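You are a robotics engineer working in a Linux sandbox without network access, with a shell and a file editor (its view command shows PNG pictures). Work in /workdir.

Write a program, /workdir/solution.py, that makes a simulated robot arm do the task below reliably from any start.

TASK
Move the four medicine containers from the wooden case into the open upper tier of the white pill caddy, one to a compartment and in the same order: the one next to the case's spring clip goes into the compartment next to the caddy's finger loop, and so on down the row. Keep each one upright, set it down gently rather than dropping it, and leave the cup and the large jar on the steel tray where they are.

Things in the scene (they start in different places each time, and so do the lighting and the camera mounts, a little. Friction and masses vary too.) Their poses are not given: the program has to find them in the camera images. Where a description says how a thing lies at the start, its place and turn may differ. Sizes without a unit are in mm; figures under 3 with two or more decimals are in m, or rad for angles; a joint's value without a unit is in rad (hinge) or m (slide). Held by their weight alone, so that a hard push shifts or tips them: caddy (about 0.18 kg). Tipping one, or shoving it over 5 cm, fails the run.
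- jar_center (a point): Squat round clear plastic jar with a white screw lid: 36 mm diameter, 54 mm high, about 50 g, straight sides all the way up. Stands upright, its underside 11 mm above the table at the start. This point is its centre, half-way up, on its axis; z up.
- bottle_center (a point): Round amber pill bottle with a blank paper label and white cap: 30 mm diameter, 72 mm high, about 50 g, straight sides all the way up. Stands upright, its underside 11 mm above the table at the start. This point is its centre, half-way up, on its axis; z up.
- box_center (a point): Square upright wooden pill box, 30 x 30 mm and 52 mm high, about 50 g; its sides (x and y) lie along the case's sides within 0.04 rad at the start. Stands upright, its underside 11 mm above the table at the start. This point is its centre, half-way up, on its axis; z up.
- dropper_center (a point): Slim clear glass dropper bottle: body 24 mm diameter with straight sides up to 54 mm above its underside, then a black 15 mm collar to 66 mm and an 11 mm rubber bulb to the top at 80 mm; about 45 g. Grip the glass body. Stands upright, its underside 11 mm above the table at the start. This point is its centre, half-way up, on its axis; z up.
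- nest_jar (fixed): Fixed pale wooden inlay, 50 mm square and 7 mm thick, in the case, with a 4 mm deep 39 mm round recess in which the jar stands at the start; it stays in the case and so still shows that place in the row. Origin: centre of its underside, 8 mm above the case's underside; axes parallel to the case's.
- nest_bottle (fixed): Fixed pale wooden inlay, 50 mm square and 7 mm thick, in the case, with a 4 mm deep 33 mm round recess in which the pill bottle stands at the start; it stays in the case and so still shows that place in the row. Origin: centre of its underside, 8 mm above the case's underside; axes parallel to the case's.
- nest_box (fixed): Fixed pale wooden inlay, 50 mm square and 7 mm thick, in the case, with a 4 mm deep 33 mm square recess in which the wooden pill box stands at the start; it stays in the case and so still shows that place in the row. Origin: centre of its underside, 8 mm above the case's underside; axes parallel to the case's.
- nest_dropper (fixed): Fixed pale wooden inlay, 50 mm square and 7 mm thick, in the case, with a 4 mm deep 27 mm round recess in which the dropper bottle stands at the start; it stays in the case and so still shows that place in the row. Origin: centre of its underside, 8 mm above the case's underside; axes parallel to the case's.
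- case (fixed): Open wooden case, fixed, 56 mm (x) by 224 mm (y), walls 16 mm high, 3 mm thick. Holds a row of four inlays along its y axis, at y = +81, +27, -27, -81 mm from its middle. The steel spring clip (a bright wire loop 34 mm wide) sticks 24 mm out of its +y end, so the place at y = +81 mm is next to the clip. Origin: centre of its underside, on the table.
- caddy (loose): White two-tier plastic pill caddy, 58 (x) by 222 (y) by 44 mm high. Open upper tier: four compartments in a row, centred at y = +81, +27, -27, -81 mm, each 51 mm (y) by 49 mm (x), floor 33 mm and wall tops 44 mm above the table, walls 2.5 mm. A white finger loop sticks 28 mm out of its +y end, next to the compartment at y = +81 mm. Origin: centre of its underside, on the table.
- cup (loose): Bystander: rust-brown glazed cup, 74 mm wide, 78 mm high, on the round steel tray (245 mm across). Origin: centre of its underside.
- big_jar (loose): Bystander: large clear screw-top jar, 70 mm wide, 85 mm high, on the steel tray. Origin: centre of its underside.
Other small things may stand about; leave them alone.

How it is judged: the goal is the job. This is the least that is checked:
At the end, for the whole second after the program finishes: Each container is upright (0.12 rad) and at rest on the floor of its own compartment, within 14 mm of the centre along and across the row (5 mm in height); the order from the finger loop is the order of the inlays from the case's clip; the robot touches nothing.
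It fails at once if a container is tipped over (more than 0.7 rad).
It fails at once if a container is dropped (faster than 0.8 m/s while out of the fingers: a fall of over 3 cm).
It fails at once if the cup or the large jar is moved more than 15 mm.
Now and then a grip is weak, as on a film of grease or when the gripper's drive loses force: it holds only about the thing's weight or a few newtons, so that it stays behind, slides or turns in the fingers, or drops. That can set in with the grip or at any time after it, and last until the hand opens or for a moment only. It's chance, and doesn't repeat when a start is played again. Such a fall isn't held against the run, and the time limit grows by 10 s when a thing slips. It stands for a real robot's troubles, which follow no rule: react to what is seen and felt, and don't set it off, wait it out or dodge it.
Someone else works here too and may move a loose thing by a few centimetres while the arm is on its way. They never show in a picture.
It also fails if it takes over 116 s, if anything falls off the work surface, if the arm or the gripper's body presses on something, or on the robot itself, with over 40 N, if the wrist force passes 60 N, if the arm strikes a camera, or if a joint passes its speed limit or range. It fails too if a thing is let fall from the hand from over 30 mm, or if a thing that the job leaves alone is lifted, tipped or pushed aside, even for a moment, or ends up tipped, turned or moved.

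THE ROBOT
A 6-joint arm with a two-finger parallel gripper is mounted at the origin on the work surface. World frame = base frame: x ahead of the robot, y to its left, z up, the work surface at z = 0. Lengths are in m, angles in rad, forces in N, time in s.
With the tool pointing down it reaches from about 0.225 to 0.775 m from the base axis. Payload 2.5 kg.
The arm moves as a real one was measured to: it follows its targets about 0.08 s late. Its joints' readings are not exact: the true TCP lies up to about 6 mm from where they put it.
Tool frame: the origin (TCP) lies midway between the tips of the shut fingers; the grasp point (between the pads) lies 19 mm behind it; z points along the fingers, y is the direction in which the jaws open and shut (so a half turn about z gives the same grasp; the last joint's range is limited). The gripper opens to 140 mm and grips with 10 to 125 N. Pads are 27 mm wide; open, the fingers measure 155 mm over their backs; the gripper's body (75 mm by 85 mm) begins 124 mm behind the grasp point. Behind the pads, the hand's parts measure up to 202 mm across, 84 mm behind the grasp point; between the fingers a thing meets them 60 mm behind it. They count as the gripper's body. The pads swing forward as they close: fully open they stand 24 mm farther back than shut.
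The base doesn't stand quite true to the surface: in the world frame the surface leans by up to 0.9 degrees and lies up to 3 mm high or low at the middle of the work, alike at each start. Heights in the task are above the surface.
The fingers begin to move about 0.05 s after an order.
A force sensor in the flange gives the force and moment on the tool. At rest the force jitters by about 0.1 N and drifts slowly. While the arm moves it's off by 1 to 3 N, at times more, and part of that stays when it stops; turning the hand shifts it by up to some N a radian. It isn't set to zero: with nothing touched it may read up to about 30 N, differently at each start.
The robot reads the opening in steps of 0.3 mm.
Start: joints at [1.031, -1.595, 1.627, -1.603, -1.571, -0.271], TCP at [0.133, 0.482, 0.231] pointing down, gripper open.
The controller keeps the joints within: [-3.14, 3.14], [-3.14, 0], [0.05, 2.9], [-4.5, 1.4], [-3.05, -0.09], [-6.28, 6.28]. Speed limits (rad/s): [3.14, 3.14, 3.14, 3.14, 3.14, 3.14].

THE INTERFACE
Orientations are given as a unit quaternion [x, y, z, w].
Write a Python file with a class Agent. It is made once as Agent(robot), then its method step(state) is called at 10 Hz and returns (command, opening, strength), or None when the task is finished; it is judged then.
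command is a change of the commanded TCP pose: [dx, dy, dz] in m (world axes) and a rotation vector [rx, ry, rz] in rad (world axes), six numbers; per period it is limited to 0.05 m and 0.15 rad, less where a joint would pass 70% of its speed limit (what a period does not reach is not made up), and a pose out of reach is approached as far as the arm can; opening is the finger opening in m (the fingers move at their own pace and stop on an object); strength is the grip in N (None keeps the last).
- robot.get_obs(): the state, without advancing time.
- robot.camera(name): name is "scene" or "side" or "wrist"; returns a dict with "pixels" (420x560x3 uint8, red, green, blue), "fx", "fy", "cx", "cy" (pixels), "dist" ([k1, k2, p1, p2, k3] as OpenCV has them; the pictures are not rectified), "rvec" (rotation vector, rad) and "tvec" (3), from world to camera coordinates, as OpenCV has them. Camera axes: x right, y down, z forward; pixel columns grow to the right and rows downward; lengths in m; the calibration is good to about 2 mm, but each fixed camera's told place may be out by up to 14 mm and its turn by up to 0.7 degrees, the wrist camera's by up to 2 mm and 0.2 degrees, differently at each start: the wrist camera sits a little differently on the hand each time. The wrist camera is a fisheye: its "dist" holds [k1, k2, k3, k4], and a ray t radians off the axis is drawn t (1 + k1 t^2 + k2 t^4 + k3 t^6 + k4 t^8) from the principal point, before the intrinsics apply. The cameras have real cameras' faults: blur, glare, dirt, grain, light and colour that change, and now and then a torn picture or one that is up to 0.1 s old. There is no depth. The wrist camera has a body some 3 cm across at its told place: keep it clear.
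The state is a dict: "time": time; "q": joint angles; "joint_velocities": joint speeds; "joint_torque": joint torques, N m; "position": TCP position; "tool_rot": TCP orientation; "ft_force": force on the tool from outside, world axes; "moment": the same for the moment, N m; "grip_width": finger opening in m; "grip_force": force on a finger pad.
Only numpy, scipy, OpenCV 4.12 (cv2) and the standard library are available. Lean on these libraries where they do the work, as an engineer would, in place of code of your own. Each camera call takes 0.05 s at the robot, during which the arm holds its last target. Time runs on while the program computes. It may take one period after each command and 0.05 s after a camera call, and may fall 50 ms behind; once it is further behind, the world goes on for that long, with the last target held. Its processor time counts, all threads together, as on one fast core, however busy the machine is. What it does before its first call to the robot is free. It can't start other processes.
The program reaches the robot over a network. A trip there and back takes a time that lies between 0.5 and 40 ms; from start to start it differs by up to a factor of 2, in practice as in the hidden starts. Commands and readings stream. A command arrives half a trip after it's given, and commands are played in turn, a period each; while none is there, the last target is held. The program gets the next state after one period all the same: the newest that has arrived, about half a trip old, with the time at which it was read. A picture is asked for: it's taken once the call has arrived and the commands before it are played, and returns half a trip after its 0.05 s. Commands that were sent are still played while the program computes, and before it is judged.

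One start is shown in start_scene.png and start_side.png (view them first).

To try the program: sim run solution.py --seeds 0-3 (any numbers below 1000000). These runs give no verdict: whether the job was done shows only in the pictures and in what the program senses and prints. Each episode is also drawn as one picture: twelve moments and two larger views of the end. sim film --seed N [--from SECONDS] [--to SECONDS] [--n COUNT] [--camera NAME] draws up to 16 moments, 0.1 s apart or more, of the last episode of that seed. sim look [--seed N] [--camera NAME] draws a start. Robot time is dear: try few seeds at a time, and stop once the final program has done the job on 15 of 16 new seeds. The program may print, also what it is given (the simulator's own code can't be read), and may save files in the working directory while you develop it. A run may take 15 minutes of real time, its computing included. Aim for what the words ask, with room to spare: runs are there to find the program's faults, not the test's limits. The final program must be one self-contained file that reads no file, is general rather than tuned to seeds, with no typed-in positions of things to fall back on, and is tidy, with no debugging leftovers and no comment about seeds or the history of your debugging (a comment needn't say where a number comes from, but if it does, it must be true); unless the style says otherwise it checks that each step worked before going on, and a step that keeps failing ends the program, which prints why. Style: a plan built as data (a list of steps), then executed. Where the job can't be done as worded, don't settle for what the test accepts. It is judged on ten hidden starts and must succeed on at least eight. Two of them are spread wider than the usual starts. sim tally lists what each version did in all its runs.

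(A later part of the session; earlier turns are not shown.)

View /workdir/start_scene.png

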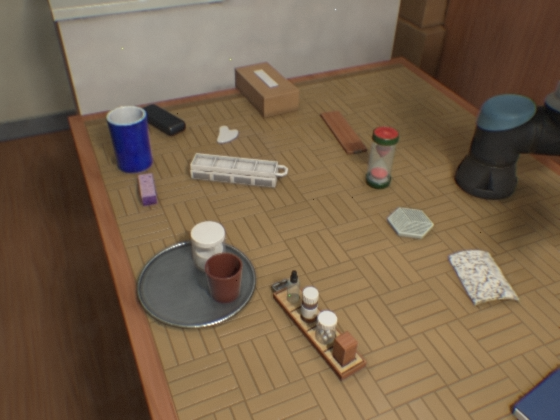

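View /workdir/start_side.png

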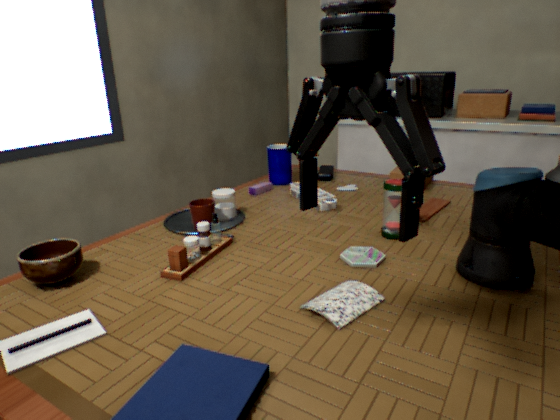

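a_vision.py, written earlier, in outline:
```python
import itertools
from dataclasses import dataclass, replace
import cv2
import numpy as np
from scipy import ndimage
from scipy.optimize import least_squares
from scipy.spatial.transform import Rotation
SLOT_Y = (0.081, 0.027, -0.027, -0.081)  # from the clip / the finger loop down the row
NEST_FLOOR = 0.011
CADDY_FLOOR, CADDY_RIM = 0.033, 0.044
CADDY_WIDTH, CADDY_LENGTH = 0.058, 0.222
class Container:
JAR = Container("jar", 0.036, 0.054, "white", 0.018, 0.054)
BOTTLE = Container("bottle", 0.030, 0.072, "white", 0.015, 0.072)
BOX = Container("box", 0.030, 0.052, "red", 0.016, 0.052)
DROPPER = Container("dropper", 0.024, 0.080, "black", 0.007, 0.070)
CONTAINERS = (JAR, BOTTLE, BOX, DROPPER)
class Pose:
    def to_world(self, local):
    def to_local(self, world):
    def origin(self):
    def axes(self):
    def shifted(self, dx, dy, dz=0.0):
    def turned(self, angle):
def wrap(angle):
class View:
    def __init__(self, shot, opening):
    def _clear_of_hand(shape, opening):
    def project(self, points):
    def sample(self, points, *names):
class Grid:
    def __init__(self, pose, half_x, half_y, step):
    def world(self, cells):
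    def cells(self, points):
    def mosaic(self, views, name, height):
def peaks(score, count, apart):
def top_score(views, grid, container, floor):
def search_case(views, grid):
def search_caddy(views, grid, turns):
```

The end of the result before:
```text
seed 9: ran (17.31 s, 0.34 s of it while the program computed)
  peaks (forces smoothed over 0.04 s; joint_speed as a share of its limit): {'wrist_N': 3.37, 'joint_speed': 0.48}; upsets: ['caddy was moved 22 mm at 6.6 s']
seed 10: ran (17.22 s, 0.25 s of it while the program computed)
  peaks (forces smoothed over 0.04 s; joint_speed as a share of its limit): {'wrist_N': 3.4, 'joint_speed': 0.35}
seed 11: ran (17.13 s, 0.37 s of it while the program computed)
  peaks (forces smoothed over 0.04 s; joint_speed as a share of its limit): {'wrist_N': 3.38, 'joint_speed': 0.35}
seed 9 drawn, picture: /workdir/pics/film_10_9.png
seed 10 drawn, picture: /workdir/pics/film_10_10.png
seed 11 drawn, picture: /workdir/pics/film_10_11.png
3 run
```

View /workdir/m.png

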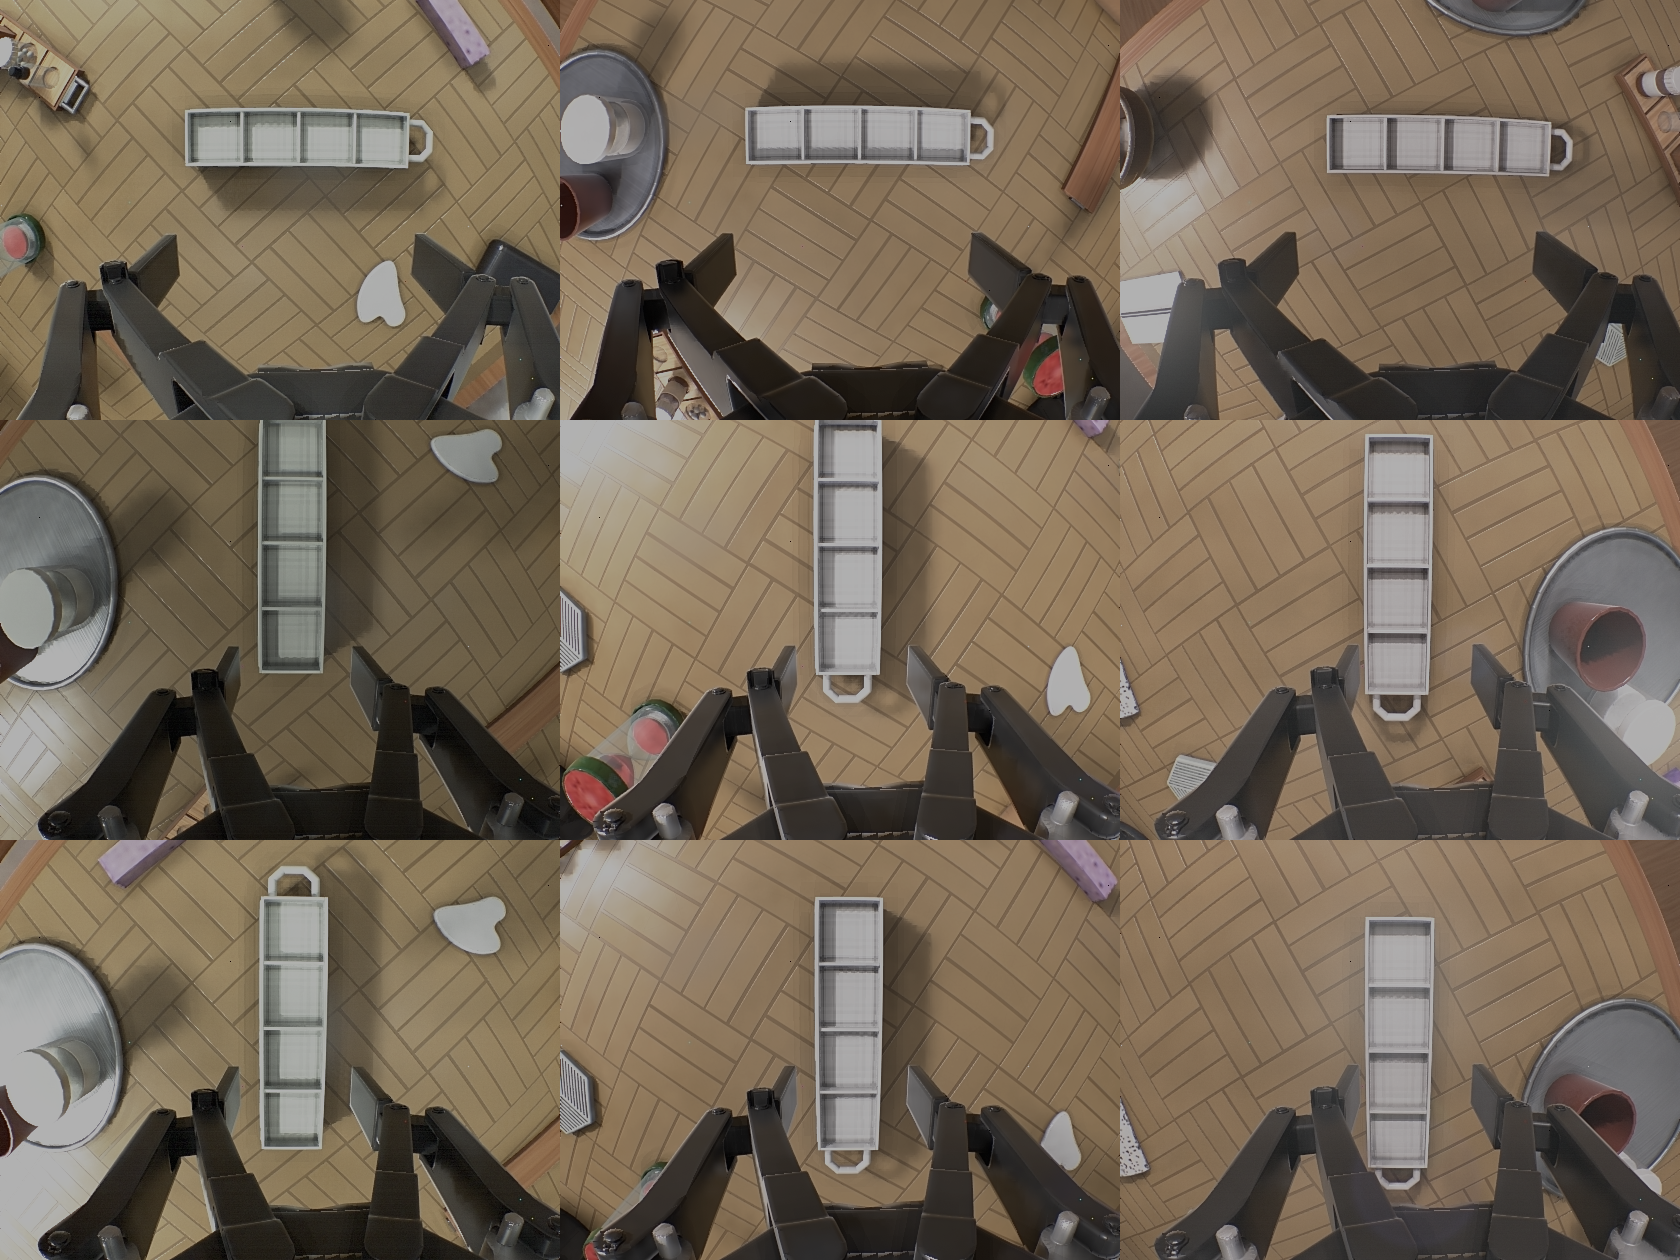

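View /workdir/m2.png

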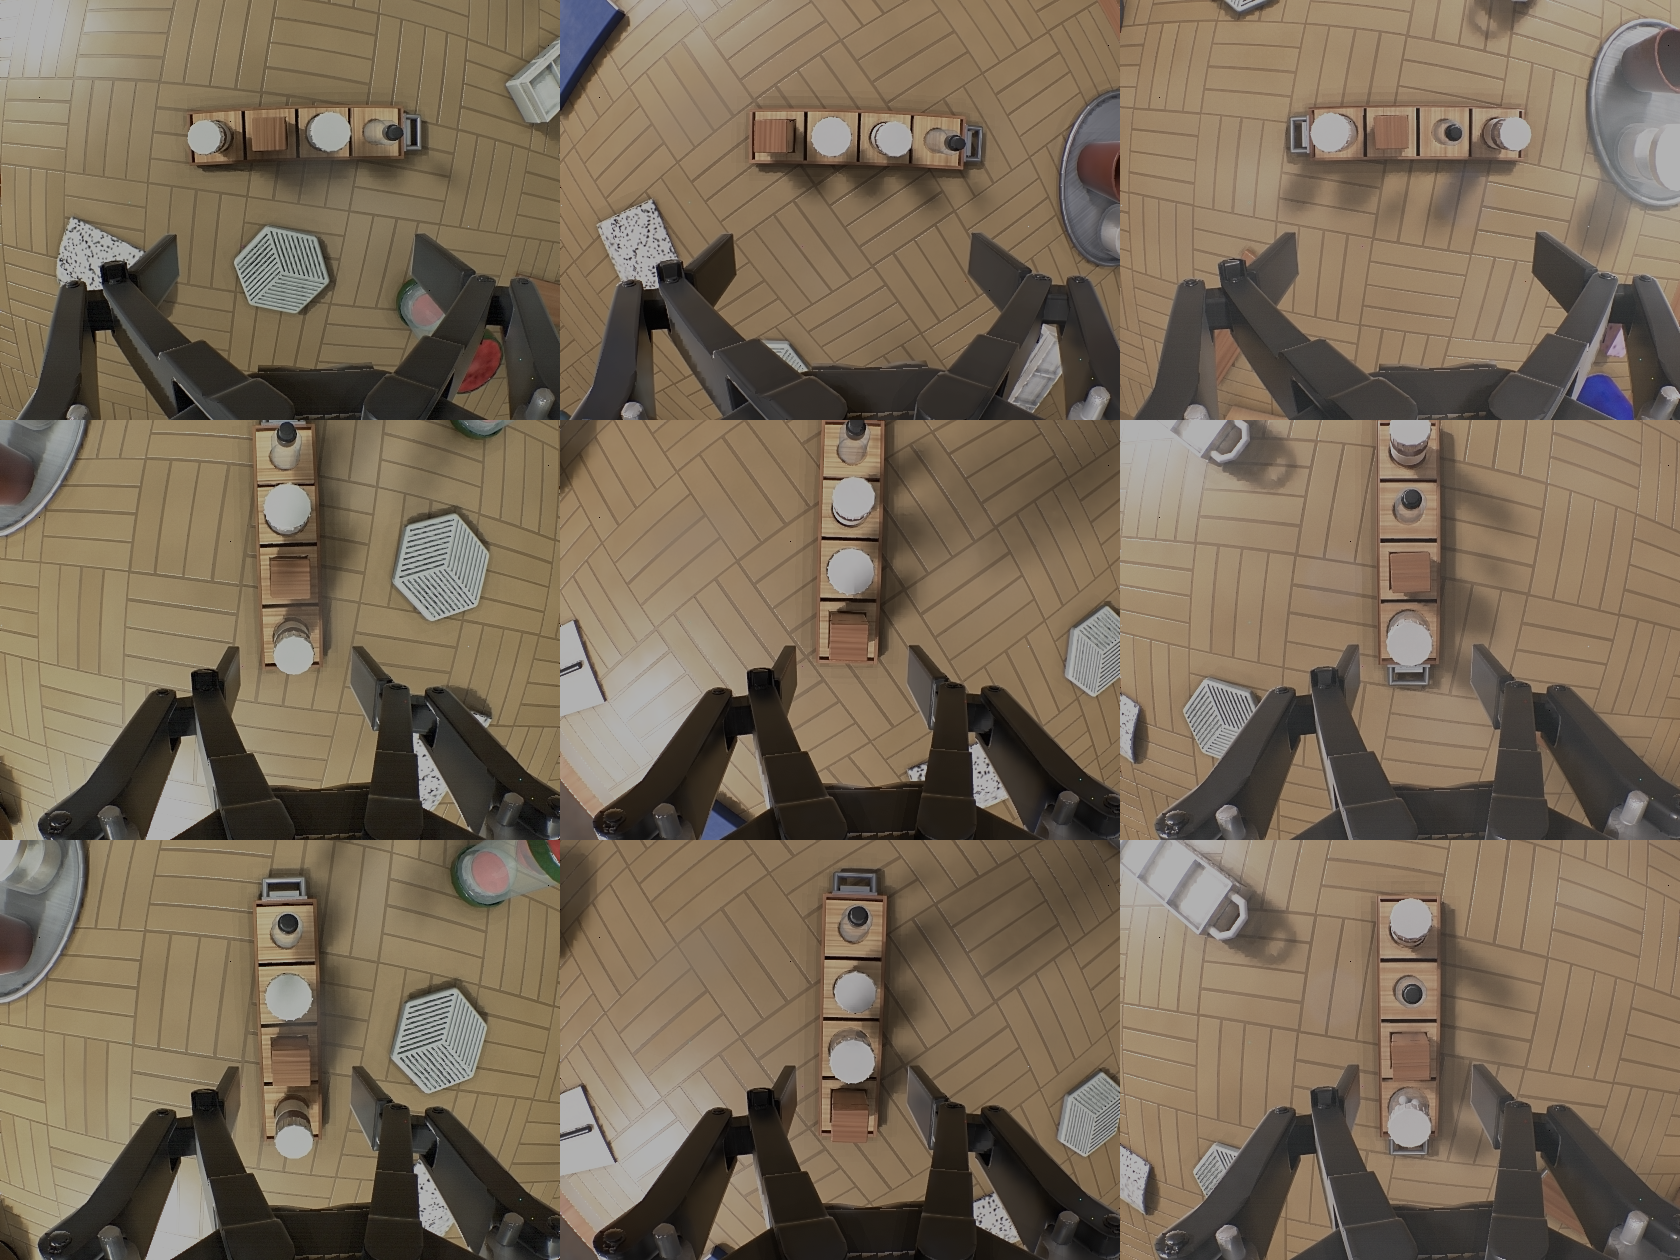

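```bash
cd /workdir; cat > t2.py <<'E'
from a_vision import *
import glob,pickle,time
ims=[]
for f in sorted(glob.glob('data/close*'))[:2]:
    L,a,b=pickle.load(open(f,'rb'));S=[c for n,c,o in L if n=='wrist'][3:]
    for k,p,h in((2,b,.044),(5,a,.015)):
        v=View(S[k],.07);g=Grid(Pose(**p),.04,.15,.00025)
        px=v.project(g.points+[0,0,h]).astype('f4')
        im=cv2.remap(S[k]['pixels'][:,:,::-1].copy(),px,None,cv2.INTER_CUBIC)
        for y in range(0,1201,40): cv2.line(im,(y,0),(y,8),(0,255,0))
        for y in range(0,321,40): cv2.line(im,(0,y),(8,y),(0,255,0))
        ims.append(im)
        for n in ('grey','red','light'):
            m=v.sample(g.points+[0,0,h],n)[0]
            if (n,k) in(('grey',2),('light',2),('red',5)): print(n,k,np.round(m[:,680:740].mean(1)[::4],1).tolist())
cv2.imwrite('m.png',np.vstack(ims))
E
python3 t2.py
```

View /workdir/m.png

```text
grey 2 [0.5, 0.5, 0.6000000238418579, 0.6000000238418579, 0.6000000238418579, 0.6000000238418579, 0.699999988079071, 0.699999988079071, 0.699999988079071, 0.699999988079071, 0.8999999761581421, 1.100000023841858, 1.2000000476837158, 1.2000000476837158, 1.2000000476837158, 1.2000000476837158, 1.2000000476837158, 1.2000000476837158, 1.2000000476837158, 1.2000000476837158, 1.2000000476837158, 1.2000000476837158, 1.2000000476837158, 1.2000000476837158, 1.2000000476837158, 1.2000000476837158, 1.2000000476837158, 1.2000000476837158, 1.2000000476837158, 1.2000000476837158, 1.2000000476837158, 1.2000000476837158, 1.2000000476837158, 1.2000000476837158, 1.2000000476837158, 1.2000000476837158, 1.2000000476837158, 1.2000000476837158, 1.2000000476837158, 1.2000000476837158, 1.2000000476837158, 1.2000000476837158, 1.2000000476837158, 1.2000000476837158, 1.2000000476837158, 1.2000000476837158, 1.2000000476837158, 1.2000000476837158, 1.2000000476837158, 1.2000000476837158, 1.2000000476837158, 1.2000000476837158, 1.2000000476837158, 1.2000000476837158, 1.2000000476837158, 1.2000000476837158, 1.2000000476837158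, 1.2000000476837158, 1.2000000476837158, 1.2000000476837158, 1.2000000476837158, 1.2000000476837158, 1.2000000476837158, 1.2000000476837158, 1.2000000476837158, 1.2000000476837158, 1.100000023841858, 0.699999988079071, 0.30000001192092896, 0.10000000149011612, -0.0, -0.0, -0.0, -0.0, -0.0, -0.0, -0.0, -0.0, -0.0, -0.10000000149011612, -0.0]
light 2 [-0.4000000059604645, -0.4000000059604645, -0.4000000059604645, -0.4000000059604645, -0.4000000059604645, -0.4000000059604645, -0.4000000059604645, -0.4000000059604645, -0.4000000059604645, -0.4000000059604645, -0.30000001192092896, 0.20000000298023224, 0.4000000059604645, 0.4000000059604645, 0.30000001192092896, 0.30000001192092896, 0.30000001192092896, 0.30000001192092896, 0.30000001192092896, 0.30000001192092896, 0.4000000059604645, 0.4000000059604645, 0.4000000059604645, 0.4000000059604645, 0.4000000059604645, 0.30000001192092896, 0.30000001192092896, 0.30000001192092896, 0.4000000059604645, 0.4000000059604645, 0.4000000059604645, 0.30000001192092896, 0.30000001192092896, 0.30000001192092896, 0.4000000059604645, 0.4000000059604645, 0.4000000059604645, 0.4000000059604645, 0.4000000059604645, 0.4000000059604645, 0.4000000059604645, 0.4000000059604645, 0.30000001192092896, 0.30000001192092896, 0.30000001192092896, 0.30000001192092896, 0.30000001192092896, 0.30000001192092896, 0.30000001192092896, 0.30000001192092896, 0.10000000149011612, -0.0, -0.0, -0.0, -0.0, -0.10000000149011612, -0.10000000149011612, -0.10000000149011612, -0.20000000298023224, -0.4000000059604645, -0.4000000059604645, -0.30000001192092896, -0.10000000149011612, 0.10000000149011612, 0.30000001192092896, 0.4000000059604645, 0.30000001192092896, 0.10000000149011612, -0.10000000149011612, -0.20000000298023224, -0.20000000298023224, -0.10000000149011612, -0.10000000149011612, -0.10000000149011612, -0.10000000149011612, -0.10000000149011612, -0.10000000149011612, -0.10000000149011612, -0.10000000149011612, -0.10000000149011612, -0.0]
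red 5 [0.10000000149011612, 0.10000000149011612, 0.10000000149011612, 0.10000000149011612, 0.20000000298023224, 0.20000000298023224, 0.20000000298023224, 0.20000000298023224, 0.30000001192092896, 0.5, 0.699999988079071, 0.800000011920929, 0.699999988079071, 0.4000000059604645, 0.20000000298023224, 0.20000000298023224, 0.10000000149011612, -0.0, -0.20000000298023224, -0.30000001192092896, -0.4000000059604645, -0.4000000059604645, -0.5, -0.5, -0.5, -0.5, -0.5, -0.5, -0.5, -0.5, -0.5, -0.5, -0.5, -0.5, -0.5, -0.5, -0.5, -0.5, -0.5, -0.5, -0.5, -0.5, -0.5, -0.5, -0.5, -0.5, -0.5, -0.5, -0.5, -0.5, -0.5, -0.5, -0.5, -0.5, -0.5, -0.5, -0.5, -0.4000000059604645, -0.30000001192092896, -0.10000000149011612, 0.0, 0.20000000298023224, 0.20000000298023224, 0.4000000059604645, 0.5, 0.4000000059604645, 0.30000001192092896, 0.20000000298023224, -0.0, -0.10000000149011612, -0.10000000149011612, -0.10000000149011612, -0.10000000149011612, -0.10000000149011612, -0.0, -0.0, -0.0, -0.0, -0.0, 0.0, 0.0]
grey 2 [0.0, 0.0, 0.0, 0.0, 0.0, 0.0, 0.0, 0.0, 0.10000000149011612, 0.10000000149011612, 0.10000000149011612, 0.10000000149011612, 0.10000000149011612, 0.20000000298023224, 0.699999988079071, 1.100000023841858, 1.2000000476837158, 1.2000000476837158, 1.2999999523162842, 1.2999999523162842, 1.2000000476837158, 1.2000000476837158, 1.2000000476837158, 1.2000000476837158, 1.2999999523162842, 1.2999999523162842, 1.2999999523162842, 1.2999999523162842, 1.2999999523162842, 1.2999999523162842, 1.2999999523162842, 1.2999999523162842, 1.2999999523162842, 1.2999999523162842, 1.2999999523162842, 1.2999999523162842, 1.2999999523162842, 1.2999999523162842, 1.2999999523162842, 1.2999999523162842, 1.2999999523162842, 1.2999999523162842, 1.2999999523162842, 1.2999999523162842, 1.2999999523162842, 1.2999999523162842, 1.2999999523162842, 1.2999999523162842, 1.2999999523162842, 1.2999999523162842, 1.2000000476837158, 1.2000000476837158, 1.2000000476837158, 1.2000000476837158, 1.2000000476837158, 1.2000000476837158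, 1.2000000476837158, 1.2000000476837158, 1.2000000476837158, 1.2000000476837158, 1.2000000476837158, 1.2000000476837158, 1.2000000476837158, 1.2000000476837158, 1.2000000476837158, 1.2000000476837158, 1.2999999523162842, 1.2999999523162842, 1.2000000476837158, 1.2000000476837158, 1.0, 0.6000000238418579, 0.30000001192092896, 0.10000000149011612, 0.10000000149011612, 0.10000000149011612, 0.10000000149011612, 0.10000000149011612, 0.10000000149011612, 0.10000000149011612, 0.10000000149011612]
light 2 [-0.5, -0.5, -0.5, -0.5, -0.5, -0.5, -0.6000000238418579, -0.6000000238418579, -0.6000000238418579, -0.6000000238418579, -0.6000000238418579, -0.6000000238418579, -0.6000000238418579, -0.6000000238418579, -0.30000001192092896, 0.20000000298023224, 0.4000000059604645, 0.4000000059604645, 0.30000001192092896, 0.30000001192092896, 0.30000001192092896, 0.20000000298023224, 0.30000001192092896, 0.30000001192092896, 0.4000000059604645, 0.4000000059604645, 0.4000000059604645, 0.4000000059604645, 0.4000000059604645, 0.30000001192092896, 0.30000001192092896, 0.4000000059604645, 0.4000000059604645, 0.4000000059604645, 0.4000000059604645, 0.4000000059604645, 0.4000000059604645, 0.4000000059604645, 0.4000000059604645, 0.4000000059604645, 0.4000000059604645, 0.4000000059604645, 0.4000000059604645, 0.4000000059604645, 0.4000000059604645, 0.4000000059604645, 0.4000000059604645, 0.4000000059604645, 0.30000001192092896, 0.30000001192092896, 0.30000001192092896, 0.4000000059604645, 0.30000001192092896, 0.20000000298023224, 0.10000000149011612, 0.0, 0.0, 0.0, 0.0, -0.0, -0.0, -0.10000000149011612, -0.20000000298023224, -0.30000001192092896, -0.20000000298023224, -0.20000000298023224, -0.10000000149011612, 0.10000000149011612, 0.30000001192092896, 0.4000000059604645, 0.20000000298023224, -0.10000000149011612, -0.10000000149011612, -0.20000000298023224, -0.20000000298023224, -0.10000000149011612, -0.10000000149011612, -0.10000000149011612, -0.10000000149011612, -0.10000000149011612, -0.10000000149011612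]
red 5 [-0.0, 0.0, 0.10000000149011612, 0.10000000149011612, 0.0, -0.0, -0.0, 0.0, 0.20000000298023224, 0.5, 0.800000011920929, 0.800000011920929, 0.6000000238418579, 0.699999988079071, 0.6000000238418579, 0.4000000059604645, 0.20000000298023224, 0.10000000149011612, -0.10000000149011612, -0.20000000298023224, -0.30000001192092896, -0.4000000059604645, -0.4000000059604645, -0.5, -0.5, -0.5, -0.5, -0.5, -0.5, -0.5, -0.5, -0.5, -0.5, -0.5, -0.5, -0.5, -0.5, -0.5, -0.5, -0.5, -0.5, -0.5, -0.5, -0.5, -0.5, -0.5, -0.5, -0.5, -0.5, -0.5, -0.5, -0.5, -0.5, -0.5, -0.5, -0.5, -0.4000000059604645, -0.4000000059604645, -0.30000001192092896, 0.10000000149011612, 0.10000000149011612, 0.0, 0.10000000149011612, 0.10000000149011612, 0.20000000298023224, 0.4000000059604645, 0.699999988079071, 0.699999988079071, 0.6000000238418579, 0.4000000059604645, 0.20000000298023224, 0.10000000149011612, 0.10000000149011612, 0.0, 0.0, -0.0, -0.0, -0.0, -0.0, -0.0, -0.0]
```

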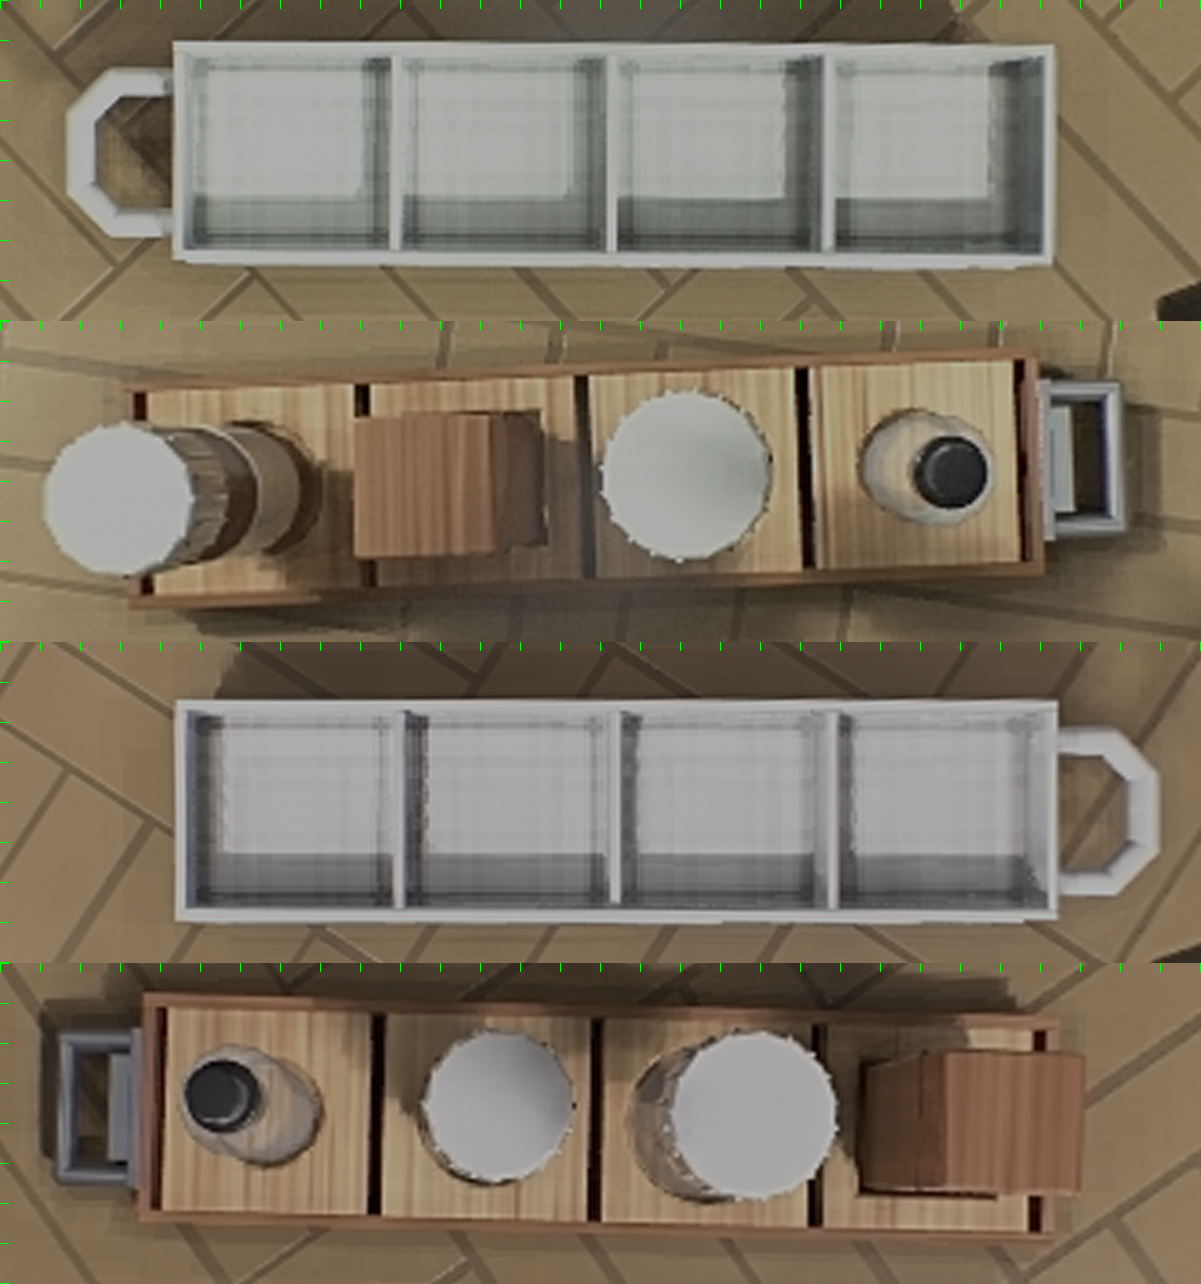

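```bash
cd /workdir; cat > b_fit.py <<'E'


@dataclass(frozen=True)
class Edge:
    """A short piece of a visible line on a model: a step down along its normal, or a stripe."""
    point: tuple
    normal: tuple
    colour: str
    sign: int = 1
    stripe: float = 0.0  # the stripe's width; 0 for a step


def row_edges(sides, ends, dividers):
    """Edges along both long sides, both ends and across the three partitions of a row of four."""
    edges = []
    for s in (-1, 1):
        for x, z, *look in sides:
            edges += [Edge((s * x, y, z), (s, 0, 0), *look) for y in np.linspace(-0.099, 0.099, 12)]
        for y, z, *look in ends:
            edges += [Edge((x, s * y, z), (0, s, 0), *look) for x in (-0.019, -0.007, 0.007, 0.019)]
    z, *look = dividers
    return edges + [Edge((x, y, z), (0, 1, 0), *look)
                    for y in (-0.054, 0, 0.054) for x in (-0.019, -0.007, 0.007, 0.019)]


CASE_EDGES = row_edges(sides=[(0.025, 0.0155, "light"), (0.0265, 0.016, "red", 1, 0.003)],
                       ends=[(0.1075, 0.015, "light", -1, 0.003)],
                       dividers=(0.015, "light", -1, 0.004))
CADDY_EDGES = row_edges(sides=[(0.0273, CADDY_RIM, "white")],
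                        ends=[(0.110, CADDY_RIM, "white")],
                        dividers=(CADDY_RIM, "light", 1, 0.003))


def find_edges(view, pose, edges, reach):
    """For each edge, the strongest match within reach along its normal: (world points, usable)."""
    step, side = 0.0005, 0.002
    count = round(reach / step)
    offsets = np.arange(-count - 8, count + 9) * step
    points = pose.to_world([e.point for e in edges])
    normals = np.array([e.normal for e in edges]) @ pose.axes().T
    along = np.cross(normals, [0, 0, 1])
    patch = (points[:, None, None] + normals[:, None, None] * offsets[:, None, None]
             + along[:, None, None] * np.linspace(-0.004, 0.004, 5)[:, None])
    names = sorted({e.colour for e in edges}) + ["clear"]
    profiles = dict(zip(names, (m.mean(axis=2) for m in view.sample(patch, *names))))
    shift, usable = np.zeros(len(edges)), np.zeros(len(edges), bool)
    for i, edge in enumerate(edges):
        profile = edge.sign * profiles[edge.colour][i]

        def at(distance):
            return np.interp(offsets[8:-8] + distance, offsets, profile)

        if edge.stripe:
            flank = edge.stripe / 2 + side / 2
            response = (at(-edge.stripe / 4) + at(edge.stripe / 4) - at(-flank) - at(flank)) / 2
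        else:
            response = at(-side / 2) - at(side / 2)
        k = int(np.argmax(response))
        if 0 < k < 2 * count and response[k] > 0.06 and profiles["clear"][i, k + 2:k + 15].min() > 0.99:
            low, top, high = response[k - 1:k + 2]
            shift[i] = (k - count + 0.5 * (high - low) / (2 * top - low - high + 1e-9)) * step
            usable[i] = True
    return points + normals * shift[:, None], usable


def fit_edges(view, pose, edges, reaches, height_doubt):
    """Refine a pose against its edges: (pose, matching edges along the sides, matching edges across)."""
    model = np.array([e.point for e in edges])
    normals = np.array([e.normal for e in edges])
    prior_z = pose.z
    for reach in reaches:
        found, usable = find_edges(view, pose, edges, reach)
        rays = found - view.centre

        def misses(values):
            trial = Pose(*values)
            on_plane = view.centre + rays * ((trial.z + model[:, 2] - view.centre[2]) / rays[:, 2])[:, None]
            return np.sum((trial.to_local(on_plane) - model) * normals, axis=1)

        start = np.array([pose.x, pose.y, pose.z, pose.yaw])
        pose = Pose(*least_squares(
            lambda v: np.r_[misses(v)[usable], 0.0005 * (v[2] - prior_z) / height_doubt, 0.01 * (v - start)[:2]],
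            start, loss="cauchy", f_scale=max(reach / 6, 0.0005), x_scale=[1, 1, 3, 10], max_nfev=20).x)
    good = usable & (np.abs(misses([pose.x, pose.y, pose.z, pose.yaw])) < 0.001)
    return pose, int(np.sum(good & (normals[:, 0] != 0))), int(np.sum(good & (normals[:, 1] != 0)))


def end_marks(views, pose, colour, mark, ground):
    """How much more the mark (points beyond the +y end) stands out there than at the other end."""
    def contrast(frame):
        seen = []
        for view in views:
            (on, on_clear), (off, off_clear) = (view.sample(frame.to_world(p), colour, "clear") for p in (mark, ground))
            if on_clear.mean() > 0.7 and off_clear.mean() > 0.7:
                seen.append(on[on_clear > 0.5].mean() - np.median(off[off_clear > 0.5]))
        return np.mean(seen) if seen else np.nan
    return contrast(pose) - contrast(pose.turned(np.pi))


CLIP = [(x, y, 0.012) for x in (-0.016, 0.016) for y in (0.120, 0.125, 0.130)] + \
       [(x, 0.134, 0.012) for x in np.linspace(-0.015, 0.015, 7)]
BESIDE_CLIP = [(x, y, 0.012) for x in (-0.027, 0.027) for y in (0.120, 0.127, 0.134)] + \
              [(x, 0.144, 0.012) for x in np.linspace(-0.02, 0.02, 5)]
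LOOP = [(0.019 * np.cos(a), 0.116 + 0.019 * np.sin(a), 0.036) for a in np.linspace(0, np.pi, 13)]
BESIDE_LOOP = [(r * np.cos(a), 0.118 + r * np.sin(a), 0.036) for r in (0.007, 0.029) for a in np.linspace(0, np.pi, 7)]


def jaw_offset(view, tcp, tool, opening):
    """How far along the jaws' axis the two pads appear from where the camera's told place puts them."""
    offsets = np.arange(-0.008, 0.008, 0.0002)
    shifts = []
    for s in (-1, 1):
        lines = [[(-0.0135, s * opening / 2 + d, z) for d in offsets] for z in np.linspace(-0.045, -0.030, 6)]
        profile = view.sample(tcp + np.array(lines) @ tool.T, "light")[0].mean(axis=0)
        shifts.append(offsets[np.argmax(-s * ndimage.gaussian_filter1d(profile, 3, order=1))])
    return np.mean(shifts)
E
cat a_vision.py b_fit.py > v.py; cat > t3.py <<'E'
from v import *
import glob,pickle,time
np.set_printoptions(precision=4,suppress=True)
for f in sorted(glob.glob('data/close*')):
    L,a,b=pickle.load(open(f,'rb'));S=[(c,o) for n,c,o in L if n=='wrist']
    V=[View(c,o['grip_width']) for c,o in S]
    print('jaw',np.array([jaw_offset(v,o['position'],Rotation.from_quat(o['tool_rot']).as_matrix(),o['grip_width']) for v,(c,o) in zip(V,S)])*1e3)
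    for k in range(3,9):
        t=time.time();v=V[k]
        if k<6:
            s,p=search_caddy([v],Grid(Pose(**b),.1,.19,.002),np.radians(np.arange(-21,22,3)));o=None
            p,n1,n2=fit_edges(v,p,CADDY_EDGES,(.008,.004,.002),.01);e=end_marks([v],p,'white',LOOP,BESIDE_LOOP)
        else:
            s,p,o=search_case([v],Grid(Pose(**a),.06,.16,.001));o=[c.name for c in o or []]
            if p is None: print('none');continue
            p,n1,n2=fit_edges(v,p,CASE_EDGES,(.008,.004,.002),.01);e=end_marks([v],p,'grey',CLIP,BESIDE_CLIP)
        print(k,round(s,2),p.origin()*1e3,round(p.yaw,4),n1,n2,'end',round(e,2),o,round(time.time()-t,2))
E
python3 t3.py
```

```text
jaw [ 0.3  0.3  0.3  0.3  0.8 -1.8  0.4  0.7  0.7]
3 0.59 [ 598.847  -270.8259    0.9781] 0.8318 17 20 end -0.99 None 0.04
4 0.59 [ 599.2387 -268.2953    1.6775] 0.8309 20 16 end nan None 0.04
5 0.59 [ 598.2756 -269.4278    1.4958] 0.8352 20 20 end -1.0 None 0.04
6 0.52 [430.0348  69.6307   6.7575] -2.9432 44 18 end 0.77 ['dropper', 'jar', 'box', 'bottle'] 0.25
7 0.53 [430.7783  71.9905   5.6193] -2.943 48 18 end nan ['dropper', 'jar', 'box', 'bottle'] 0.25
8 0.49 [430.0302  71.0761   5.7735] -2.9433 47 14 end 0.3 ['dropper', 'jar', 'box', 'bottle'] 0.26
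jaw [-1.5 -1.5 -1.5 -1.4 -1.3 -3.4 -1.6 -1.2 -1.2]
3 0.66 [ 534.0418 -181.5627    2.5689] 2.1642 17 20 end 0.97 None 0.04
4 0.54 [ 521.9805 -186.1449    5.2448] 2.1655 24 7 end nan None 0.04
5 0.57 [ 529.2485 -182.1415    1.9695] 2.1655 24 20 end 0.98 None 0.03
6 0.62 [532.3449 243.4398   7.5738] 0.9574 33 20 end -0.93 ['box', 'jar', 'bottle', 'dropper'] 0.26
7 0.64 [535.7313 245.7602   6.8707] 0.9576 38 14 end nan ['box', 'jar', 'bottle', 'dropper'] 0.26
8 0.59 [535.4105 244.4415   6.8121] 0.9582 40 17 end -0.92 ['box', 'jar', 'bottle', 'dropper'] 0.25
jaw [0.7 0.7 0.7 0.7 0.6 4.4 0.5 1.  0.9]
3 0.66 [627.9806 179.3802   4.7647] 2.6443 24 20 end 0.94 None 0.04
4 0.6 [626.4816 179.6085   5.5284] 2.6432 24 19 end nan None 0.04
5 0.61 [626.9889 179.6354   4.1287] 2.6471 20 20 end nan None 0.04
6 0.66 [ 495.6474 -102.8141    6.0596] 1.7602 34 16 end 0.88 ['jar', 'box', 'dropper', 'bottle'] 0.25
7 0.58 [ 496.6954 -102.8492    7.1048] 1.7593 37 16 end nan ['jar', 'box', 'dropper', 'bottle'] 0.26
8 0.53 [ 497.2224 -103.322     6.6669] 1.7589 39 16 end 0.73 ['jar', 'box', 'dropper', 'bottle'] 0.26
```

```bash
cd /workdir; cat >> b_fit.py <<'E'


def locate_caddy(view, guess, height_doubt):
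    """The caddy's pose near a guess, or None if its edges are not clearly seen."""
    _, rough = search_caddy([view], Grid(guess, 0.11, 0.19, 0.002), np.radians(np.arange(-30, 31, 3)))
    if rough is None:
        return None
    fits = [fit_edges(view, rough.shifted(0, dy), CADDY_EDGES, (0.007, 0.003), height_doubt)
            for dy in (0, -0.009, 0.009)]
    pose, along, across = max(fits, key=lambda fit: fit[1] + fit[2])
    print("caddy", fmt(pose), along, across)
    return pose if along >= 10 and across >= 8 else None


def fmt(p):
    return np.round([p.x * 1e3, p.y * 1e3, p.z * 1e3], 1), round(p.yaw, 3)
E
cat > c_robot.py <<'E'


# ---------------------------------------------------------------- the arm

PERIOD = 0.1
FULL_OPENING = 0.140
GRIP_STRENGTH = 25
GRIP_HEIGHT = 0.019    # fingertips above a held container's underside: clear of the caddy's walls
CARRY_HEIGHT = 0.160
CAMERA_AHEAD, CAMERA_ASIDE = 0.069, -0.010  # the wrist camera in the tool frame


class Arm:
    """Motions as generators of commands. The hand points down; its yaw is that of the tool's x axis."""

    def __init__(self, robot):
        self.robot = robot
        self.state = robot.get_obs()
        self.position = np.array(self.state["position"], float)
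        x_axis = Rotation.from_quat(self.state["tool_rot"]).apply([1, 0, 0])
        self.yaw = np.arctan2(x_axis[1], x_axis[0])
        self.opening, self.strength = FULL_OPENING, GRIP_STRENGTH
        self.camera_error = 0.0

    def hand(self):
        return Pose(*self.position, self.yaw)

    def force(self):
        return np.array(self.state["ft_force"])

    def nudge(self, shift=(0, 0, 0), turn=0.0):
        self.position = self.position + shift
        self.yaw += turn
        yield np.r_[shift, 0, 0, turn], self.opening, self.strength

    def wait(self, periods):
        for _ in range(periods):
            yield from self.nudge()

    def steady_force(self, periods=2):
        readings = []
        for _ in range(periods):
            yield from self.nudge()
            readings.append(self.force())
        return np.mean(readings, axis=0)

    def move(self, goal, speed=0.4, stop=None):
        """A straight, smooth move. Returns False if stop() ended it early."""
        shift, turn = goal.origin() - self.position, wrap(goal.yaw - self.yaw)
        last_joint = np.arctan2(goal.y, goal.x) - (self.yaw + turn)
        if abs(last_joint) > 5.3:
            turn += 2 * np.pi * np.sign(last_joint)
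        cruise = max(np.linalg.norm(shift) / speed, abs(turn) / 1.4) / PERIOD
        ramp = min(4, int(np.ceil(np.sqrt(2 * cruise))) + 1)
        pace = np.convolve(np.ones(max(int(np.ceil(cruise)), 1)), np.hanning(ramp + 3)[1:-1])
        for part in pace / pace.sum():
            yield from self.nudge(shift * part, turn * part)
            if stop and stop():
                return False
        return True

    def rise(self, height, **how):
        return (yield from self.move(replace(self.hand(), z=height), **how))

    def look(self):
        """A wrist picture, taken once the arm has come to rest on its target."""
        yield from self.wait(2)
        miss = self.position - self.state["position"]
        if np.linalg.norm(miss) > 0.003:
            raise StepFailed(f"the arm stays {np.linalg.norm(miss) * 1000:.0f} mm short of its target")
        return self.snap()

    def snap(self):
        view = View(self.robot.camera("wrist"), self.state["grip_width"])
        view.centre -= self.camera_error * self.tool()[:, 1]
        return view

    def tool(self):
        return Rotation.from_quat(self.state["tool_rot"]).as_matrix()

    def set_jaws(self, opening):
        """Order an opening and wait until the fingers have stopped."""
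        self.opening = opening
        yield from self.wait(2)
        for _ in range(10):
            before = self.state["grip_width"]
            yield from self.nudge()
            if abs(self.state["grip_width"] - before) < 0.0005:
                break


# ---------------------------------------------------------------- the job

class StepFailed(Exception):
    """A step's check failed. `remedy` lists the steps to run in its place (default: the step again)."""

    def __init__(self, reason, remedy=None):
        super().__init__(reason)
        self.remedy = remedy


PLAN = [("survey",), ("inspect_caddy",), ("inspect_case",)]
PLAN += [(action, slot) for slot in range(4) for action in ("pick", "place")]
PLAN += [("check_all",)]
MAX_FAILURES = 4


def over_slot(row, slot, height):
    """The hand above a place in a row, its jaws across the row and its camera towards the middle."""
    y = SLOT_Y[slot]
    return row.shifted(0, y, height).turned(-np.sign(y) * np.pi / 2)


class Agent:
    def __init__(self, robot):
        self.arm = Arm(robot)
        self.case = self.caddy = self.order = None
        self.commands = self.execute(PLAN)

    def step(self, state):
        self.arm.state = state
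        return next(self.commands, None)

    def execute(self, plan):
        queue, failures = list(plan), {}
        while queue:
            step = queue.pop(0)
            print(round(self.arm.state["time"], 1), step)
            try:
                yield from getattr(self, step[0])(*step[1:])
            except StepFailed as failure:
                failures[step] = failures.get(step, 0) + 1
                print(f"{self.arm.state['time']:.1f} s: {' '.join(map(str, step))} failed: {failure}")
                if failures[step] >= MAX_FAILURES:
                    print("Giving up: this step keeps failing.")
                    return
                queue[:0] = failure.remedy or [step]
        print(f"{self.arm.state['time']:.1f} s: all four containers stand in the caddy.")

    def survey(self):
        arm, views, offsets = self.arm, [], []
        for y in (0.22, 0.0, -0.22):
            yield from arm.move(Pose(0.49, y, 0.30, 0.0), speed=0.45)
            views.append((yield from arm.look()))
            offsets.append(jaw_offset(views[-1], arm.state["position"], arm.tool(), arm.state["grip_width"]))
        arm.camera_error += np.clip(np.median(offsets), -0.003, 0.003)
        table = Grid(Pose(0.53, 0, 0), 0.30, 0.52, 0.003)
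        case_score, self.case, self.order = search_case(views, table)
        caddy_score, self.caddy = search_caddy(views, table, np.radians(np.arange(0, 180, 4)))
        print(offsets, case_score, caddy_score)
        if case_score < 0.15 or caddy_score < 0.25:
            raise StepFailed("the case or the caddy is not in view")

    def overlook(self, row):
        """A picture from straight above a row, with both of its ends in view."""
        arm = self.arm
        yaw = row.yaw if abs(wrap(row.yaw - arm.yaw)) < np.pi / 2 else row.yaw + np.pi
        yield from arm.move(Pose(row.x, row.y, 0.17, yaw).shifted(-CAMERA_AHEAD, -CAMERA_ASIDE))
        return (yield from arm.look())

    def inspect_caddy(self):
        view = yield from self.overlook(self.caddy)
        pose = locate_caddy(view, self.caddy, 0.01)
        if pose is None:
            raise StepFailed("the caddy's edges are not clear")
        self.caddy = pose
        loop = end_marks([view], pose, "white", LOOP, BESIDE_LOOP)
        print("loop", loop)
        if not abs(loop) > 0.25:
            raise StepFailed("the finger loop is not clear")
        self.caddy = pose if loop > 0 else pose.turned(np.pi)

    def inspect_case(self):
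        view = yield from self.overlook(self.case)
        score, pose, order = search_case([view], Grid(self.case, 0.06, 0.16, 0.001))
        if score < 0.2:
            raise StepFailed("the four containers are not clear")
        pose, along, across = fit_edges(view, pose, CASE_EDGES, (0.008, 0.004, 0.002), 0.01)
        clip = end_marks([view], pose, "grey", CLIP, BESIDE_CLIP)
        print("case", score, fmt(pose), along, across, clip)
        if along < 16 or across < 8 or not abs(clip) > 0.2:
            raise StepFailed("the case's edges or its clip are not clear")
        self.case, self.order = (pose, order) if clip > 0 else (pose.turned(np.pi), order[::-1])
        print("From the clip:", ", ".join(c.name for c in self.order))

    def pick(self, slot):
        arm, container = self.arm, self.order[slot]
        arm.opening = container.width + 0.024
        yield from arm.move(over_slot(self.case, slot, CARRY_HEIGHT))
        yield from arm.rise(self.case.z + 0.11)
        view = yield from arm.look()
        pose, along, across = fit_edges(view, self.case, CASE_EDGES, (0.007, 0.003), 0.001)
        print("case", fmt(pose), along, across)
        if along < 14 or across < 5:
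            raise StepFailed("the case's edges are not clear")
        rest = arm.force()
        goal = over_slot(pose, slot, NEST_FLOOR + GRIP_HEIGHT)
        yield from arm.move(replace(goal, z=arm.position[2] - 0.01))
        if not (yield from arm.move(goal, speed=0.12, stop=lambda: np.linalg.norm(arm.force() - rest) > 8)):
            yield from arm.rise(CARRY_HEIGHT)
            raise StepFailed("the fingers met something on the way down")
        rest = yield from arm.steady_force()
        arm.snap()
        yield from arm.set_jaws(0)
        print("grip", container.name, arm.state["grip_width"], arm.state["grip_force"], (arm.force() - rest) @ arm.tool())
        arm.snap()
        yield from arm.rise(goal.z + 0.012, speed=0.06)
        yield from arm.look()
        yield from arm.rise(self.case.z + CARRY_HEIGHT, speed=0.25)
        arm.snap()

    def place(self, slot):
        arm, container = self.arm, self.order[slot]
        lookout = over_slot(self.caddy, slot, CARRY_HEIGHT).shifted(abs(SLOT_Y[slot]) - 0.045, 0)
        yield from arm.move(lookout)
        view = yield from arm.look()
        pose = locate_caddy(view, self.caddy, 0.001)
        if pose is None:
            raise StepFailed("the caddy's edges are not clear")
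        self.caddy = pose
        yield from arm.move(over_slot(pose, slot, CARRY_HEIGHT))
        yield from arm.move(over_slot(pose, slot, CADDY_RIM + GRIP_HEIGHT + 0.012), speed=0.2)
        view = yield from arm.look()
        pose, along, across = fit_edges(view, pose, CADDY_EDGES, (0.005, 0.002), 0.001)
        print("low", fmt(pose), along, across)
        goal = over_slot(pose, slot, CADDY_FLOOR + GRIP_HEIGHT)
        yield from arm.move(replace(goal, z=goal.z + 0.006), speed=0.06)
        rest = yield from arm.steady_force()
        f = []
        while arm.position[2] > goal.z - 0.005 and arm.force()[2] - rest[2] < 2:
            yield from arm.nudge((0, 0, -0.001))
            f.append(round(arm.force()[2] - rest[2], 1))
        arm.opening = container.width + 0.02
        for _ in range(4):
            yield from arm.nudge()
            f.append(round(arm.force()[2] - rest[2], 1))
        print("touch", round((arm.position[2] - goal.z) * 1e3, 1), np.array(f))
        arm.snap()
        yield from arm.rise(pose.z + CARRY_HEIGHT, speed=0.25)
        yield from arm.look()

    def check_all(self):
        self.arm.opening = FULL_OPENING
        yield from self.overlook(self.caddy)
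E
cat > wrap.py <<'E'


import pickle, time, sys
_Agent = Agent
class _Spy:
    def __init__(s, r): s.r = r; s.pics = []; s.states = []; s.tag = None
    def get_obs(s): return s.r.get_obs()
    def camera(s, n):
        c = s.r.camera(n); f = sys._getframe(1); names = []
        while f: names.append(f.f_code.co_name); f = f.f_back
        a = s.agent
        s.pics.append(dict(shot=c, state=a.arm.state, stack=names[:5], cam=n, err=a.arm.camera_error,
            case=a.case and a.case.__dict__, caddy=a.caddy and a.caddy.__dict__, order=a.order and [k.name for k in a.order]))
        return c
class Agent(_Agent):
    def __init__(s, r):
        s.spy = _Spy(r); s.spy.agent = s; super().__init__(s.spy); s.name = 'log/%d.pkl' % (time.time() * 1000 % 1e9); s.saved = False
        print(s.name)
    def save(s): pickle.dump((s.spy.pics, s.spy.states), open(s.name, 'wb'))
    def step(s, st):
        s.spy.states.append(st)
        try: out = super().step(st)
        except Exception: s.save(); raise
        if out is None or (st['time'] > 113 and not s.saved): s.save(); s.saved = True
        return out
E
mkdir -p log; cat > mk.sh <<'E'
cat a_vision.py b_fit.py c_robot.py > solution.py; cat solution.py wrap.py > dev.py
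E
sh mk.sh; sim run dev.py --seeds 12-13
```

```text
seed 12: ran (19.5 s, 0.38 s of it while the program computed)
  peaks (forces smoothed over 0.04 s; joint_speed as a share of its limit): {'wrist_N': 2.35, 'joint_speed': 0.4}
  printed:
    log/215448611.pkl
    0.0 ('survey',)
    [np.float64(-0.000500000000000013), np.float64(-0.0007000000000000127), np.float64(-0.0004000000000000136)] 0.50404555 0.5935906767845154
    3.9 ('inspect_caddy',)
    caddy (array([424.1, 279.5,   8.9]), np.float64(0.739)) 20 20
    loop -0.89593816
    6.1 ('inspect_case',)
    case 0.7027978 (array([ 525.5, -286.7,    5.3]), np.float64(-1.998)) 35 18 0.80032367
    From the clip: jar, bottle, box, dropper
    8.3 ('pick', 0)
    case (array([ 524.7, -288.3,    4.8]), np.float64(-1.998)) 40 15
    grip jar 0.034749999999999996 24.667462706565857 [ 0.10950078 -0.01933374 -1.73229364]
    14.3 ('place', 0)
    caddy (array([397.3, 305.3,  14.9]), np.float64(-2.4)) 19 1
    16.5 s: place 0 failed: the caddy's edges are not clear
    16.5 ('place', 0)
    caddy (array([392.8, 310.1,  12.9]), np.float64(-2.402)) 19 3
    17.1 s: place 0 failed: the caddy's edges are not clear
    17.1 ('place', 0)
    caddy (array([393.2, 309.7,  14.4]), np.float64(-2.4)) 19 2
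    17.6 s: place 0 failed: the caddy's edges are not clear
    17.6 ('place', 0)
    caddy (array([402.1, 300. ,  13. ]), np.float64(-2.402)) 21 0
    18.1 s: place 0 failed: the caddy's edges are not clear
    Giving up: this step keeps failing.
seed 13: stopped at 44.59 s: the force at the wrist passed 60 N (44.59 s, 0.23 s of it while the program computed)
  peaks (forces smoothed over 0.04 s; joint_speed as a share of its limit): {'wrist_N': 62.66, 'joint_speed': 0.54}; upsets: ['caddy was moved 32 mm at 5.0 s']
  printed:
    log/215448687.pkl
    0.0 ('survey',)
    [np.float64(0.0007999999999999848), np.float64(0.0004999999999999853), np.float64(0.0008999999999999841)] 0.48373872 0.6717955470085144
    3.9 ('inspect_caddy',)
    caddy (array([602.4,  85.8,   4.8]), np.float64(0.037)) 15 20
    loop -0.9998895
    5.7 ('inspect_case',)
    case 0.6060607 (array([ 599.8, -131.2,    5.4]), np.float64(-1.482)) 40 18 0.6783391
    From the clip: jar, bottle, box, dropper
    7.4 ('pick', 0)
    case (array([ 597.6, -131.7,    4.6]), np.float64(-1.482)) 43 14
    grip jar 0.034749999999999996 24.768733084201813 [ 0.23665435 -0.57794385 -1.69837486]
    13.5 ('place', 0)
    caddy (array([600.5,  85.2,   6.8]), np.float64(-3.106)) 18 12
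    low (array([599. ,  84.6,   6. ]), np.float64(-3.109)) 18 12
    touch -5.0 [ 0.3  0.6  0.5  0.1 -0.3 -0.3 -0.3  0.1 -0.1  0.4 -0.  -0.  -0.5 -0.2
     -0. ]
    20.5 ('pick', 1)
    case (array([ 597.5, -131.1,    5.3]), np.float64(-1.481)) 41 16
    grip bottle 0.029189999999999997 24.47875589132309 [-0.58833229 -0.28745199 -1.22596778]
    26.7 ('place', 1)
    caddy (array([600.7,  74.7,   8.3]), np.float64(-3.11)) 17 9
    low (array([599.9,  74.7,   8.1]), np.float64(-3.108)) 14 4
    touch -3.0 [ 0.5  0.5  0.1  0.2 -0.  -0.1 -0.1  0.2 12.7  0.4  0.9  0.8  0.8]
    33.4 ('pick', 2)
    case (array([ 599.3, -130.7,    5.6]), np.float64(-1.481)) 41 16
    grip box 0.029189999999999997 24.743698239326477 [ 0.34526473 -0.38310397 -1.6460445 ]
    41.6 ('place', 2)
    caddy (array([603.7,  30.8,   8.3]), np.float64(-3.106)) 16 8
seed 12 drawn, picture: /workdir/pics/film_12_12.png
seed 13 drawn, picture: /workdir/pics/film_12_13.png
2 run
```

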